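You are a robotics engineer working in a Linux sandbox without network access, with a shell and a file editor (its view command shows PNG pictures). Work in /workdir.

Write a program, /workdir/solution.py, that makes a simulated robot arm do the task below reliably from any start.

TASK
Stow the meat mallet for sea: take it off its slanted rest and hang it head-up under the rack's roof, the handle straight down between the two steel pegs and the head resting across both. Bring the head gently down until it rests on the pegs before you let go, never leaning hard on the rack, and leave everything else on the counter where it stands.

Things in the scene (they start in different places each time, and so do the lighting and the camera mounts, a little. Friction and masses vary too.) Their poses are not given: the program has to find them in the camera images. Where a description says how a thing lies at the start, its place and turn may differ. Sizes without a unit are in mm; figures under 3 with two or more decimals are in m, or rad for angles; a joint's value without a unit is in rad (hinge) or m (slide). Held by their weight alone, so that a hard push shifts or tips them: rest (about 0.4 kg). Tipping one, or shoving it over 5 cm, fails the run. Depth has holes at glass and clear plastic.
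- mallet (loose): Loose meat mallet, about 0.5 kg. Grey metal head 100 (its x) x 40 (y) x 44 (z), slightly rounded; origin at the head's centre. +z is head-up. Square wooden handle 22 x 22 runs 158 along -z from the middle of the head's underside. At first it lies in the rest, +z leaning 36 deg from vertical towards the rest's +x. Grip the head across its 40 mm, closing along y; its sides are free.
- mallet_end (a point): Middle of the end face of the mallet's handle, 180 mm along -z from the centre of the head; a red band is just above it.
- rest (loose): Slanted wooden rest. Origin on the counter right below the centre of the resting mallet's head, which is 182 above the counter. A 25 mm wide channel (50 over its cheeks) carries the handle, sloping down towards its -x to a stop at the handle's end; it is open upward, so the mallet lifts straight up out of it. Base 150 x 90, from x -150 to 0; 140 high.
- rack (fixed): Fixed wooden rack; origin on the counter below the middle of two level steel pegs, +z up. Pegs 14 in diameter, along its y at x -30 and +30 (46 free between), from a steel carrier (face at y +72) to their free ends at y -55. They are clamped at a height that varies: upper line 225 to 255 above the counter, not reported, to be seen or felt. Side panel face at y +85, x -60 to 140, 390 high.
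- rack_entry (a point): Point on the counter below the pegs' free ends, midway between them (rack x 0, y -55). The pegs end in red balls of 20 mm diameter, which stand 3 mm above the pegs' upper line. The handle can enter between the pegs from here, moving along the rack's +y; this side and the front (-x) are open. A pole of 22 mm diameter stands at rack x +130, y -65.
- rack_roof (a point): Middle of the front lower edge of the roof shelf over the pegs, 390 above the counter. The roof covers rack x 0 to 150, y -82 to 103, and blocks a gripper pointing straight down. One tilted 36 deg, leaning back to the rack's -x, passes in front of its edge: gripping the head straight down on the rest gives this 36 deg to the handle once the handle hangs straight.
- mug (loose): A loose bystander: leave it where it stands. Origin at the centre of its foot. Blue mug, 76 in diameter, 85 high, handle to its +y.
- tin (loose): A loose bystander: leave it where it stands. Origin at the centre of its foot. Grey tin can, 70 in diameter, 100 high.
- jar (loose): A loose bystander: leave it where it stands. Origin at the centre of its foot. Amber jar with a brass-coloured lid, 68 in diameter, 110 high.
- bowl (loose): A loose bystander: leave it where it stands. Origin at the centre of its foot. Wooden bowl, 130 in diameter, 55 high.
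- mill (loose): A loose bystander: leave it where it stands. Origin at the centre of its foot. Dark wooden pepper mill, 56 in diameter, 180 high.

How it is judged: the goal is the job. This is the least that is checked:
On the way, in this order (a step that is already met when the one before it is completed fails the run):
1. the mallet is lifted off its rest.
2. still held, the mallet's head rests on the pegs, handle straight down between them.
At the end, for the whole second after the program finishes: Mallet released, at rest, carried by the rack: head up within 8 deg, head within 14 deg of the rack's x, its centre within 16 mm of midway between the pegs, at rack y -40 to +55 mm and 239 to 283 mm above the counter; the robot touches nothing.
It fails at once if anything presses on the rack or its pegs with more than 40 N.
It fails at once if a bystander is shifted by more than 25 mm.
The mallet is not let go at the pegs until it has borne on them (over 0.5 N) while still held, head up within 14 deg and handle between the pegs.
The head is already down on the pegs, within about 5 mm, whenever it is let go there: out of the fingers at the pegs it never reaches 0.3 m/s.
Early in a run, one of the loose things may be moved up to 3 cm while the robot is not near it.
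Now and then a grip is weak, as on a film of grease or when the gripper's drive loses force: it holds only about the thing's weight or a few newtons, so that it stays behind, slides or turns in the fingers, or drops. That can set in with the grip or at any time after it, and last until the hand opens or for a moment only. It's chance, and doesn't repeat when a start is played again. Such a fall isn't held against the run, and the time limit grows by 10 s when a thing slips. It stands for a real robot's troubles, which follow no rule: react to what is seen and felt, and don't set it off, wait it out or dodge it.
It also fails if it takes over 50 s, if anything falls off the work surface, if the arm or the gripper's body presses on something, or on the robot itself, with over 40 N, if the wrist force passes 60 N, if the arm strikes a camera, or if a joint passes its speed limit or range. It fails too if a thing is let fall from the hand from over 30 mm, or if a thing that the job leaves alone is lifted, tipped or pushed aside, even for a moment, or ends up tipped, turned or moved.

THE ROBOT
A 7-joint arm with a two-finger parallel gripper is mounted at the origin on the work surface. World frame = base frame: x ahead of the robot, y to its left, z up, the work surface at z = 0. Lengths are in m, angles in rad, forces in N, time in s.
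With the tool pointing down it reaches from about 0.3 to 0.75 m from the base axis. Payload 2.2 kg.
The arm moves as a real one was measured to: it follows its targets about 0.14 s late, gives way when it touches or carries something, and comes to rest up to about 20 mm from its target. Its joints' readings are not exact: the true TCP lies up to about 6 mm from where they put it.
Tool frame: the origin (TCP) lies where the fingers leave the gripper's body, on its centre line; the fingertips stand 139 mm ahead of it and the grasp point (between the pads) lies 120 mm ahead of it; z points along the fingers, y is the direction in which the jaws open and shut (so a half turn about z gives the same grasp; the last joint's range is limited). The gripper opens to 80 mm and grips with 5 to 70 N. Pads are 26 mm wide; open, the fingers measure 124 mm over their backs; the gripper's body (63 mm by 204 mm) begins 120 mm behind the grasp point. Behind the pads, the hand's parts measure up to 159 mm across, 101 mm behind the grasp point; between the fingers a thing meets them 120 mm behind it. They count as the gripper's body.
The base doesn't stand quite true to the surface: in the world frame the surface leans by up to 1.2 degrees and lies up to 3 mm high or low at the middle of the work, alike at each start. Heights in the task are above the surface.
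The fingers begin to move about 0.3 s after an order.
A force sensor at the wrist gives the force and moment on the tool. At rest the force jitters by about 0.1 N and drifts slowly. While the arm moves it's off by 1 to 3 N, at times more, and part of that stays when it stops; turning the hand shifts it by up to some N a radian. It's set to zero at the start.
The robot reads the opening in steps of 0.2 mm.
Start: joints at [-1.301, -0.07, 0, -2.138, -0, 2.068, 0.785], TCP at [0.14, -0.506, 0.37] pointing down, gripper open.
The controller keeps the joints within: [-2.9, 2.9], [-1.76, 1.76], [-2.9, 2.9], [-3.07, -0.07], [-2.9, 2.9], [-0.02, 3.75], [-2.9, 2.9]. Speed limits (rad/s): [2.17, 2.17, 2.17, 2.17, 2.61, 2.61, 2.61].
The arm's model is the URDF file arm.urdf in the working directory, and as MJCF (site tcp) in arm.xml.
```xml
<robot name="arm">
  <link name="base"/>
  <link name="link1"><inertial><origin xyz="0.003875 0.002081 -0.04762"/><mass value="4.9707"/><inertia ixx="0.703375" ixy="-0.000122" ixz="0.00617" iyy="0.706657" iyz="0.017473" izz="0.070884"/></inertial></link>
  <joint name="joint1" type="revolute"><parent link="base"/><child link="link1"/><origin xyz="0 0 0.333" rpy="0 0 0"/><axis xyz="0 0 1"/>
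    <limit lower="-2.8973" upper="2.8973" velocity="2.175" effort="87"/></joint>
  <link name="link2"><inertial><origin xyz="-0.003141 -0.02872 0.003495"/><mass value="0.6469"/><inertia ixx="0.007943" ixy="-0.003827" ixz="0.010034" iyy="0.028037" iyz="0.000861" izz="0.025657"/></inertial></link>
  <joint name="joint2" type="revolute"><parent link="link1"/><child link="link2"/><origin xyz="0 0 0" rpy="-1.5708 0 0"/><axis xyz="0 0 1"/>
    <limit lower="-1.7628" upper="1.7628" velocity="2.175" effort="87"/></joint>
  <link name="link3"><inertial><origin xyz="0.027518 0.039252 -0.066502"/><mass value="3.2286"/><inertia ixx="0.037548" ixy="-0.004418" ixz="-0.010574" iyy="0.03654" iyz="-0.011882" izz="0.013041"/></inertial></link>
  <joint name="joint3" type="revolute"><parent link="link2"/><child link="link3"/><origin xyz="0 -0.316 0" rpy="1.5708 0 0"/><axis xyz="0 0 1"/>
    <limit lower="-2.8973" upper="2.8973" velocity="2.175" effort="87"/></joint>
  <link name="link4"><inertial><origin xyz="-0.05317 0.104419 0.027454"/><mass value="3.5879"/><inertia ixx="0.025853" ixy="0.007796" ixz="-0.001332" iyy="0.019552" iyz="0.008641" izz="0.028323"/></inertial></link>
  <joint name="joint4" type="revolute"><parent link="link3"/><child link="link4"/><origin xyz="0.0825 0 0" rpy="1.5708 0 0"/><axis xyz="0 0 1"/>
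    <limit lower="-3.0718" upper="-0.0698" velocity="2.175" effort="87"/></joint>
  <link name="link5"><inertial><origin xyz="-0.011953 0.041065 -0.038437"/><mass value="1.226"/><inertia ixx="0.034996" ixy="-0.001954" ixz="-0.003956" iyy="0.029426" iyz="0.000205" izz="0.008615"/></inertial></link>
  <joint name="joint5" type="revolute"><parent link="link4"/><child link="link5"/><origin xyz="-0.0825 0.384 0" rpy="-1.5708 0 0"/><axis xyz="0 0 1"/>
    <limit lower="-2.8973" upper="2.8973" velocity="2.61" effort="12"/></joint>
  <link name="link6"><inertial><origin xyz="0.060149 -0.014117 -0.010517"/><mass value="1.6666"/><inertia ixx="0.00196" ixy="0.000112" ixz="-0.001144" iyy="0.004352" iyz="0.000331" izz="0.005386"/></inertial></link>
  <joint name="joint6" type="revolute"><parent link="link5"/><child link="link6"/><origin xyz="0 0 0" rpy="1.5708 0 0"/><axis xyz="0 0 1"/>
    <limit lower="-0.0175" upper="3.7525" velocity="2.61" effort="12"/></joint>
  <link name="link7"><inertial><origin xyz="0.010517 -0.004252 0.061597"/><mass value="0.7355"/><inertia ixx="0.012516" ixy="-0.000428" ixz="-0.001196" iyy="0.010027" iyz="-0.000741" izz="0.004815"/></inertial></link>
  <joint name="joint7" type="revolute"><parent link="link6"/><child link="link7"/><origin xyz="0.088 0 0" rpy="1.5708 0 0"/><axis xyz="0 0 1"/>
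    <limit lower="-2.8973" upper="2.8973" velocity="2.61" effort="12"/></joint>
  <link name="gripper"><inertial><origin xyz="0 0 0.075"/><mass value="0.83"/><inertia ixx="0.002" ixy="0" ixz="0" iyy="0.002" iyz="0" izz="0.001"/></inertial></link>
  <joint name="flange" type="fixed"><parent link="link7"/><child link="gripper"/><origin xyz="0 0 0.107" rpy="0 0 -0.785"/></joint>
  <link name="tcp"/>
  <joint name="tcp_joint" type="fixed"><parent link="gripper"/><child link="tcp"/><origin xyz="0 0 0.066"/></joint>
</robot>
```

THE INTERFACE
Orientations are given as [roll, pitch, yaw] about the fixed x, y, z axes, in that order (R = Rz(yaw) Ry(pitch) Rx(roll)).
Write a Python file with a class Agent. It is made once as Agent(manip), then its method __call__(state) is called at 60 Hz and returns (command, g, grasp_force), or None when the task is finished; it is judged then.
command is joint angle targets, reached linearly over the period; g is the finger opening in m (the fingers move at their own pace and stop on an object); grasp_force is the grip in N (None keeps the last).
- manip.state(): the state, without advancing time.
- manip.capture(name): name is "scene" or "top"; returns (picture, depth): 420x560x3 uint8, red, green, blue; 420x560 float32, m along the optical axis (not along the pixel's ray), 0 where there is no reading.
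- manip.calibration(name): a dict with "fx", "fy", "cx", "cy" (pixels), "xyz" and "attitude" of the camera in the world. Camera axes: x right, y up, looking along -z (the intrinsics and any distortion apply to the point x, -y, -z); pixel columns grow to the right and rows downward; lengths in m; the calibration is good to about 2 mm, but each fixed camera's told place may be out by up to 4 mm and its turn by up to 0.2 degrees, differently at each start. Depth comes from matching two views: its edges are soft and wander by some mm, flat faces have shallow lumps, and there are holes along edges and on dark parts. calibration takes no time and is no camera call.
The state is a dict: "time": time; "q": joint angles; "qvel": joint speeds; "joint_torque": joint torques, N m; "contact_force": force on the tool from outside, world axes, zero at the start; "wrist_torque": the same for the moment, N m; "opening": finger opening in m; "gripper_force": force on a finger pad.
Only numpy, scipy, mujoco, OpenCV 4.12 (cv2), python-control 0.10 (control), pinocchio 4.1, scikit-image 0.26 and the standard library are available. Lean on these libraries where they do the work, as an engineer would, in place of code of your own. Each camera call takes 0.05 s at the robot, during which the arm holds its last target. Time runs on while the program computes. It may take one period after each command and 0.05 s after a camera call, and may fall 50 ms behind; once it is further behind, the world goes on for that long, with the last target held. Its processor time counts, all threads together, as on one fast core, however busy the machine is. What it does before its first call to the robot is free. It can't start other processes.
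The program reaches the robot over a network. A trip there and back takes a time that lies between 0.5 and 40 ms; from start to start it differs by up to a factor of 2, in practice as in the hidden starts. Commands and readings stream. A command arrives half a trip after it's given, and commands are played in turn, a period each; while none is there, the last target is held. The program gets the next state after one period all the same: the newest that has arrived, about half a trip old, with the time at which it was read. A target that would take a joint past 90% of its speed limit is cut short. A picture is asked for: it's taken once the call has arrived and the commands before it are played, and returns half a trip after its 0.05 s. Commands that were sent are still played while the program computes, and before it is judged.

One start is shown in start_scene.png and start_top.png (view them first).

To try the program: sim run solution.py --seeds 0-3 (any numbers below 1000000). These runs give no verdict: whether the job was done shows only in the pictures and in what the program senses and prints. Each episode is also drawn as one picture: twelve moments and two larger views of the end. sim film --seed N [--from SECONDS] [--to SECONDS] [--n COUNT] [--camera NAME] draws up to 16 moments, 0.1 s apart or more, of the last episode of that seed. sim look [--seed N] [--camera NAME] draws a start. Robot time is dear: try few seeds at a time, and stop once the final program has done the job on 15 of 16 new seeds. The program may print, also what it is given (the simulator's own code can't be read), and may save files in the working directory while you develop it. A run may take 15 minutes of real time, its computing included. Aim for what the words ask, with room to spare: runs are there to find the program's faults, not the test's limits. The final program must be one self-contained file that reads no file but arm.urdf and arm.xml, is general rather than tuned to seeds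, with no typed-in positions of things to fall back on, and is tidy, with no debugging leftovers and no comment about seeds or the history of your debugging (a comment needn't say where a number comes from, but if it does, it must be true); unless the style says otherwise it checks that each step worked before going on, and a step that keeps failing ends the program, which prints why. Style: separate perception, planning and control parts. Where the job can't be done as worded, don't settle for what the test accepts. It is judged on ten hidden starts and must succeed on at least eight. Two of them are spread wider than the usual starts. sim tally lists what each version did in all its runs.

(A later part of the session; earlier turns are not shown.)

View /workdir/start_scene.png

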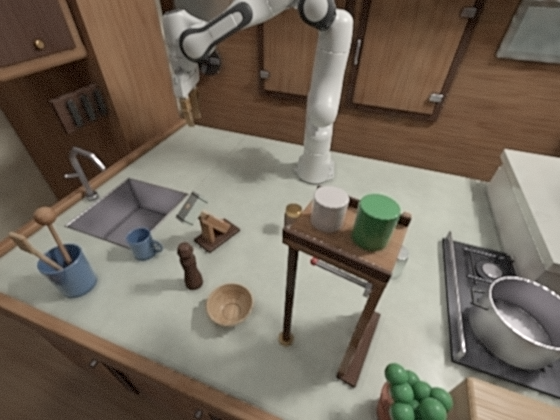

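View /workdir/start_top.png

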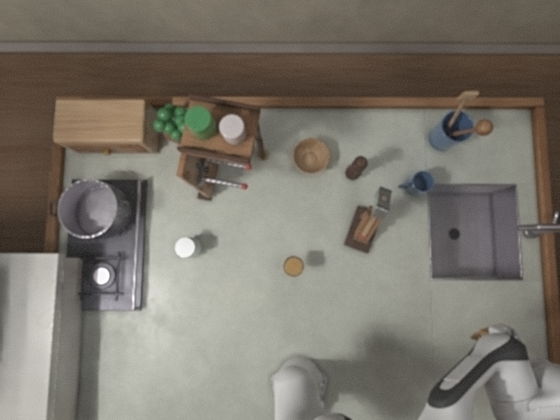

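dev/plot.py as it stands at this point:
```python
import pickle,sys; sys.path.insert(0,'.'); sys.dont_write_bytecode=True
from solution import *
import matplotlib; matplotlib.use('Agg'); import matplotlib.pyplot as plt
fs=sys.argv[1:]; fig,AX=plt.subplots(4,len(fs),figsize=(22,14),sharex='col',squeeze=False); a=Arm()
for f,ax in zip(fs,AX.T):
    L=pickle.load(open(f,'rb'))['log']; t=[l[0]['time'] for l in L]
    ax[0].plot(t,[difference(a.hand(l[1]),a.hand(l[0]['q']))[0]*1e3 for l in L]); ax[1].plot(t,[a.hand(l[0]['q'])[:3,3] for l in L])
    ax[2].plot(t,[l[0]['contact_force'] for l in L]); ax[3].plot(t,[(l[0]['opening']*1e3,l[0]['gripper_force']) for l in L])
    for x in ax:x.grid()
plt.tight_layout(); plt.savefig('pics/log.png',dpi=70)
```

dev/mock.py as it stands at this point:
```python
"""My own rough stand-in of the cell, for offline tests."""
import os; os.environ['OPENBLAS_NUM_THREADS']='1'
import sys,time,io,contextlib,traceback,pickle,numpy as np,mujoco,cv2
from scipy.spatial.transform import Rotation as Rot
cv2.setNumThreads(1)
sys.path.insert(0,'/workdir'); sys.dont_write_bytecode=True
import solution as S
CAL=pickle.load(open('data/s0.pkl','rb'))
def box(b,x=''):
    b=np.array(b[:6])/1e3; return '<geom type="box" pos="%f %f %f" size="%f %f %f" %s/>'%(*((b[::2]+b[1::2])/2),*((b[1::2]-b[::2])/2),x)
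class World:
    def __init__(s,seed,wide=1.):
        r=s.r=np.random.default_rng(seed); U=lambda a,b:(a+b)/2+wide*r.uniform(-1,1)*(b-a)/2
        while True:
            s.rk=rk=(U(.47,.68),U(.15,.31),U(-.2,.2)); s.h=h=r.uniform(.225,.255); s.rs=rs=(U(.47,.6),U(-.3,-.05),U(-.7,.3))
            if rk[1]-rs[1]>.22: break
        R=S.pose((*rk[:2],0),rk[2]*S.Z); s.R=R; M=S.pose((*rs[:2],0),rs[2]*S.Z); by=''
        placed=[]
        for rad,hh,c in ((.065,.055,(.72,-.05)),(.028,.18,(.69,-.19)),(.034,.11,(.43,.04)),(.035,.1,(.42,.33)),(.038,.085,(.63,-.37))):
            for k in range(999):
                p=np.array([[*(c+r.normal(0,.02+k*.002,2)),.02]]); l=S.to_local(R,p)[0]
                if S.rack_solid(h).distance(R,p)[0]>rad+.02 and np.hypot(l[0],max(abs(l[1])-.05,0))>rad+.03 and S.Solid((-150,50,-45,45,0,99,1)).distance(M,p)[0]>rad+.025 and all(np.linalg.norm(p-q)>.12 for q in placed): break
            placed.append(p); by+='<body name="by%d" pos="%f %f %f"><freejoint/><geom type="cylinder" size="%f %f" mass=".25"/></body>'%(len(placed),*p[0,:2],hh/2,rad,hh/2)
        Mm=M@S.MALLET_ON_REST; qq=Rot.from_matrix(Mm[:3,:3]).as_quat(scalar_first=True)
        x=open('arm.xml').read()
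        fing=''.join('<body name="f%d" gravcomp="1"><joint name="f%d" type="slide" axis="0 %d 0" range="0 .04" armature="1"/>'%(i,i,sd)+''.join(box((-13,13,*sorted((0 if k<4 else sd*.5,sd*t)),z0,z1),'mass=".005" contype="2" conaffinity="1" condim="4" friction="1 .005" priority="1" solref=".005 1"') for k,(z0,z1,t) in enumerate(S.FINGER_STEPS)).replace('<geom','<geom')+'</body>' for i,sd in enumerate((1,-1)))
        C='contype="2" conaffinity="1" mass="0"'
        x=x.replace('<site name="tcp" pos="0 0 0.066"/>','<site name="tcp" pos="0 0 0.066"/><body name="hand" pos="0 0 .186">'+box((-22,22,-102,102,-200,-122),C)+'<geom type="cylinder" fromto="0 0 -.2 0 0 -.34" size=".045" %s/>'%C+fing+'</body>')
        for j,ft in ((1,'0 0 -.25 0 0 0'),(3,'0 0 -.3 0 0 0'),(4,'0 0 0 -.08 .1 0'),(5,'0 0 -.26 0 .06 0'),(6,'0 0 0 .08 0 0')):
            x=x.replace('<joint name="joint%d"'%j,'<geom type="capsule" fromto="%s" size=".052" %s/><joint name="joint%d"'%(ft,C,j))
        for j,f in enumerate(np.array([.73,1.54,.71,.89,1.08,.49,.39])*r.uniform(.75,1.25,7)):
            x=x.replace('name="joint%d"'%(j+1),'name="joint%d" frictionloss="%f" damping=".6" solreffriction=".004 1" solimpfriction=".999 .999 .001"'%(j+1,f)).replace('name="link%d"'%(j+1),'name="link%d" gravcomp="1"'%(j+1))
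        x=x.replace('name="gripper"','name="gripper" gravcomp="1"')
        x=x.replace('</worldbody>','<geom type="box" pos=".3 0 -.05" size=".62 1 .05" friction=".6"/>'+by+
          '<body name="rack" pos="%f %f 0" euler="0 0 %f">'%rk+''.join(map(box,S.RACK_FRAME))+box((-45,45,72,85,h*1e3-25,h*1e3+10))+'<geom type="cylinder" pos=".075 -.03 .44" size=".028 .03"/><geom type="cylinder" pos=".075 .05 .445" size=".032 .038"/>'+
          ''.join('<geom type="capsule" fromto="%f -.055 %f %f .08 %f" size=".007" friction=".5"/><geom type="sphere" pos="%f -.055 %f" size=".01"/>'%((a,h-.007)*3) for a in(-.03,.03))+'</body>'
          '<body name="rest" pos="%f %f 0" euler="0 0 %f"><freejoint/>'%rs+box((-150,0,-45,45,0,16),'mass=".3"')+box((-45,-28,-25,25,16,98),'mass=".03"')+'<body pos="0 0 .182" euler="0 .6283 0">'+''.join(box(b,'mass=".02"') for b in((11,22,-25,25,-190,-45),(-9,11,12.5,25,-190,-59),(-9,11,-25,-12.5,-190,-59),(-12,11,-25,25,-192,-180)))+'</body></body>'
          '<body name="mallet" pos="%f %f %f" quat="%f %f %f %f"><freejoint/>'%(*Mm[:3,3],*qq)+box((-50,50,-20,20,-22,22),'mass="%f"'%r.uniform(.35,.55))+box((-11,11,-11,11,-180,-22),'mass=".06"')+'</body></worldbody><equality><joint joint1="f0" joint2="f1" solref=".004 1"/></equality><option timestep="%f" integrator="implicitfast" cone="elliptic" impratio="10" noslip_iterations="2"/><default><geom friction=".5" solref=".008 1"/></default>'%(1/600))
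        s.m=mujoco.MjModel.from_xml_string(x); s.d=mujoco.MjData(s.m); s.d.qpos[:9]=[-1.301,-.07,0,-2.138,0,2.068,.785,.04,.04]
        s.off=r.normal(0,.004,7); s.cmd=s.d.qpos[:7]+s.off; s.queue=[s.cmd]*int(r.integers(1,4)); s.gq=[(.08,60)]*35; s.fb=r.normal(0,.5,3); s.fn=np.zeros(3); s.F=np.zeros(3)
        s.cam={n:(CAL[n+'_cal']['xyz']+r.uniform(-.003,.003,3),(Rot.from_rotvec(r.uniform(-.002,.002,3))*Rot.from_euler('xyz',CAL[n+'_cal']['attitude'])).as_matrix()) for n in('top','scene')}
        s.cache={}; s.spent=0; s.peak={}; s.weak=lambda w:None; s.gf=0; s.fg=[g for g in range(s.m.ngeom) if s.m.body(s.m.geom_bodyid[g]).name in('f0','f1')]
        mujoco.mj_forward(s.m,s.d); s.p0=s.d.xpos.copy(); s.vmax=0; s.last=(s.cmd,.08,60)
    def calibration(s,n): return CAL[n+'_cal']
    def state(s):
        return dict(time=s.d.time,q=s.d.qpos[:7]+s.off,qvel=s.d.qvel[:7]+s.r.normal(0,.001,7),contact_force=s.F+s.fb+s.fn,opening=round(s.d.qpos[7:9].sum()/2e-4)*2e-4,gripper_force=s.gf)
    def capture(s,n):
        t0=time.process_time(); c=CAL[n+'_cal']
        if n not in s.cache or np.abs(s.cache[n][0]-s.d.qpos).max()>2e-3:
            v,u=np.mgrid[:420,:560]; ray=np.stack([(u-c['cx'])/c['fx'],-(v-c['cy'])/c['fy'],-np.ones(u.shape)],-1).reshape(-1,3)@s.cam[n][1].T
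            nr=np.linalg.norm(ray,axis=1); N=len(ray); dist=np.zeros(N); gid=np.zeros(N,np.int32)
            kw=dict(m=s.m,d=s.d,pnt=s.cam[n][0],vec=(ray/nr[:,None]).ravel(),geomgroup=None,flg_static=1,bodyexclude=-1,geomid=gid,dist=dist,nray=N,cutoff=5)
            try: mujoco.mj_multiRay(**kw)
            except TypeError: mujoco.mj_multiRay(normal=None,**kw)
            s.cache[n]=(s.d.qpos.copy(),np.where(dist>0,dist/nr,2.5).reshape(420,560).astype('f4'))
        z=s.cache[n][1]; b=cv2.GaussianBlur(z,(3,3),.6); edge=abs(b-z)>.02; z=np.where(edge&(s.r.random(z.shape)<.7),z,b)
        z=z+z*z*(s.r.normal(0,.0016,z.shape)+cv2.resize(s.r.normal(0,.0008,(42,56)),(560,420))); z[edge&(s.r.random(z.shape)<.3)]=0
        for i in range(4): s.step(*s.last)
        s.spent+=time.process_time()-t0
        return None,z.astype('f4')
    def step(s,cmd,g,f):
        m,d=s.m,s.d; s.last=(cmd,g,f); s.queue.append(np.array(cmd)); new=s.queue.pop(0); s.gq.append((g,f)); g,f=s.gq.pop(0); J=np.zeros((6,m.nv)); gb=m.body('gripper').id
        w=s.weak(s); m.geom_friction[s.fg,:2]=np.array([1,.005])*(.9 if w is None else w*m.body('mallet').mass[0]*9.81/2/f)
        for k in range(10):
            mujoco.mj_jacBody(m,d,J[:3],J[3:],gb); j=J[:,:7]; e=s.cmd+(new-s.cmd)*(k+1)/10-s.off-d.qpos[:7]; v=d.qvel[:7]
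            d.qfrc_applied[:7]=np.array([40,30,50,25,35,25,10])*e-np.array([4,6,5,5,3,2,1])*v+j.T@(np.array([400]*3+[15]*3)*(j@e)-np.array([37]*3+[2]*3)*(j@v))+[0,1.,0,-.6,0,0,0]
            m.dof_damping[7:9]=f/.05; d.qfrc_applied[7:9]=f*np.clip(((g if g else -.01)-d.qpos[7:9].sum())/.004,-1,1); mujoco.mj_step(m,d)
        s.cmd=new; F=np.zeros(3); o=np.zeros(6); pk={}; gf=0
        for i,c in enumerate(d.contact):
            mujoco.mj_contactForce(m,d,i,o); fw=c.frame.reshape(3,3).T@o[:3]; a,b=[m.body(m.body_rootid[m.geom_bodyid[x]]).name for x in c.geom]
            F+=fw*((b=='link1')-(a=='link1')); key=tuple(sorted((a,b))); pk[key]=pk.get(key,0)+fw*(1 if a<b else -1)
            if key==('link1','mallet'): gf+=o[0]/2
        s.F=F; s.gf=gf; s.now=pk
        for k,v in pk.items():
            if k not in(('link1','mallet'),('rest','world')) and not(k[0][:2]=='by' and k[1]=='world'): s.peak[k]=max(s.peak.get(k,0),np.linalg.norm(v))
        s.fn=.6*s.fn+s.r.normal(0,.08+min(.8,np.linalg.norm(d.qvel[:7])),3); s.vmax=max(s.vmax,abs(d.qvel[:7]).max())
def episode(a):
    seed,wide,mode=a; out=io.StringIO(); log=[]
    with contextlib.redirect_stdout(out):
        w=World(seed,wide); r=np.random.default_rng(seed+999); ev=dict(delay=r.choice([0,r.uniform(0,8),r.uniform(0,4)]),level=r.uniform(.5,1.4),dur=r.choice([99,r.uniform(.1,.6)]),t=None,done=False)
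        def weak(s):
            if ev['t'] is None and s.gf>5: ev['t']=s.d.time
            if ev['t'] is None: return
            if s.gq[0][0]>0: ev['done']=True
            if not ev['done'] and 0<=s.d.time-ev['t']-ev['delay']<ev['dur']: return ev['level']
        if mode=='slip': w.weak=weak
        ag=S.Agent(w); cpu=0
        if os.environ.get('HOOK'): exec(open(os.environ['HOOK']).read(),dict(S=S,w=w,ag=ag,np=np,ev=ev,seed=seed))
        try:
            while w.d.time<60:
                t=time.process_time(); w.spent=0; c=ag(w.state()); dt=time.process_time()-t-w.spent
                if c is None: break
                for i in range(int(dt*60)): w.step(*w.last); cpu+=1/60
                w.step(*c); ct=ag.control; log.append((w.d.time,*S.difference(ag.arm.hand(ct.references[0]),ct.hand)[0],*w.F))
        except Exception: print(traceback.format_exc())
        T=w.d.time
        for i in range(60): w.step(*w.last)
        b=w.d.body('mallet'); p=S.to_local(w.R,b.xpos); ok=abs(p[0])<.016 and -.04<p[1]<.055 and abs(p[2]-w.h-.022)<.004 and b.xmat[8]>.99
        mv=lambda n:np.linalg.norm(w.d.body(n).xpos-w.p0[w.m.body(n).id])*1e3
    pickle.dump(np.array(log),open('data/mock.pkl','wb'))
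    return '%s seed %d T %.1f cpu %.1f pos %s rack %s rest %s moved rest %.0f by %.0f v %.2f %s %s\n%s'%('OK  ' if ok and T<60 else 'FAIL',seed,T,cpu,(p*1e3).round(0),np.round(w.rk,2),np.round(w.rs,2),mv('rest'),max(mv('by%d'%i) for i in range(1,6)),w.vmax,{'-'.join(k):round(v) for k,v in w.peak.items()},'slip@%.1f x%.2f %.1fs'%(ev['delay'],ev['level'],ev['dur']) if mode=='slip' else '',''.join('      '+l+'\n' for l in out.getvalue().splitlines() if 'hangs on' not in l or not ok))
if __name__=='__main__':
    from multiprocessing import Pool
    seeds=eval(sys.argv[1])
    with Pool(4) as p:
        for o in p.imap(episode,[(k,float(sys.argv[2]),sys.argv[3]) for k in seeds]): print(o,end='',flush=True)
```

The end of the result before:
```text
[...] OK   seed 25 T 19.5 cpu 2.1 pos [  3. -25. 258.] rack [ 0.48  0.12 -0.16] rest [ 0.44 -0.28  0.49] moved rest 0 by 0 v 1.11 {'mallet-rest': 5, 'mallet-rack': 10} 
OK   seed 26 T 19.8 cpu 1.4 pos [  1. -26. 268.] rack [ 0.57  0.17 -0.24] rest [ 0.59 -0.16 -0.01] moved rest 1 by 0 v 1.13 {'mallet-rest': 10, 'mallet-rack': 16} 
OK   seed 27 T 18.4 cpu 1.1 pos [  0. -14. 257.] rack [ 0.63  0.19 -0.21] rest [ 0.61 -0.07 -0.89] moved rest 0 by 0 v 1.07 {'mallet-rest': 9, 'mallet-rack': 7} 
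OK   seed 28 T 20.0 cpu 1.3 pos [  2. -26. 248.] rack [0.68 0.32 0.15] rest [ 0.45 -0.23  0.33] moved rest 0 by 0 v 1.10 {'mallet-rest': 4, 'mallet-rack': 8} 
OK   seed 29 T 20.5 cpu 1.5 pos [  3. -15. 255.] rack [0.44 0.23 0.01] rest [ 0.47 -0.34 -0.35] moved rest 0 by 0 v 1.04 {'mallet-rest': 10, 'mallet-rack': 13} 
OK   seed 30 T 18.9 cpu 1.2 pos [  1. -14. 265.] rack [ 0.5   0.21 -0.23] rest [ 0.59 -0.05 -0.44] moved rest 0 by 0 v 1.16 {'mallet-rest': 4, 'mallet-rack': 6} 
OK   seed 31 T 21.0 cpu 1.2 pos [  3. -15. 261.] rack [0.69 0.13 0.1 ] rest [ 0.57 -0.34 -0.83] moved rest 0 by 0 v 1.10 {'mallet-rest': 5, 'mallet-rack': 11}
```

```bash
cd /workdir; sed -i "s#open('data/mock.pkl'#open('data/mock%d.pkl'%seed#" dev/mock.py; cat > dev/pm.py <<'E'
import pickle,sys
import matplotlib; matplotlib.use('Agg'); import matplotlib.pyplot as plt
ks=sys.argv[1:]; fig,ax=plt.subplots(2*len(ks),1,figsize=(22,6*len(ks)),sharex=True)
for i,k in enumerate(ks):
    L=pickle.load(open('data/mock%s.pkl'%k,'rb')); ax[2*i].plot(L[:,0],L[:,1:4]*1e3); ax[2*i+1].plot(L[:,0],L[:,4:7])
for a in ax:a.grid()
plt.tight_layout(); plt.savefig('pics/log.png',dpi=70)
E
python dev/mock.py '[26,16,14]' 1.4 none; python dev/pm.py 26 16 14
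```

View /workdir/pics/log.png

```text
OK   seed 26 T 19.7 cpu 1.4 pos [  1. -25. 268.] rack [ 0.57  0.17 -0.24] rest [ 0.59 -0.16 -0.01] moved rest 1 by 0 v 1.14 {'mallet-rest': 8, 'mallet-rack': 8} 
OK   seed 16 T 20.7 cpu 1.5 pos [  2. -23. 257.] rack [ 0.59  0.21 -0.23] rest [ 0.56 -0.34  0.32] moved rest 0 by 0 v 1.15 {'mallet-rest': 14, 'mallet-rack': 9} 
OK   seed 14 T 20.4 cpu 1.0 pos [  1. -17. 273.] rack [0.67 0.2  0.11] rest [ 0.56 -0.16  0.17] moved rest 0 by 0 v 1.11 {'mallet-rest': 7, 'mallet-rack': 9}
```

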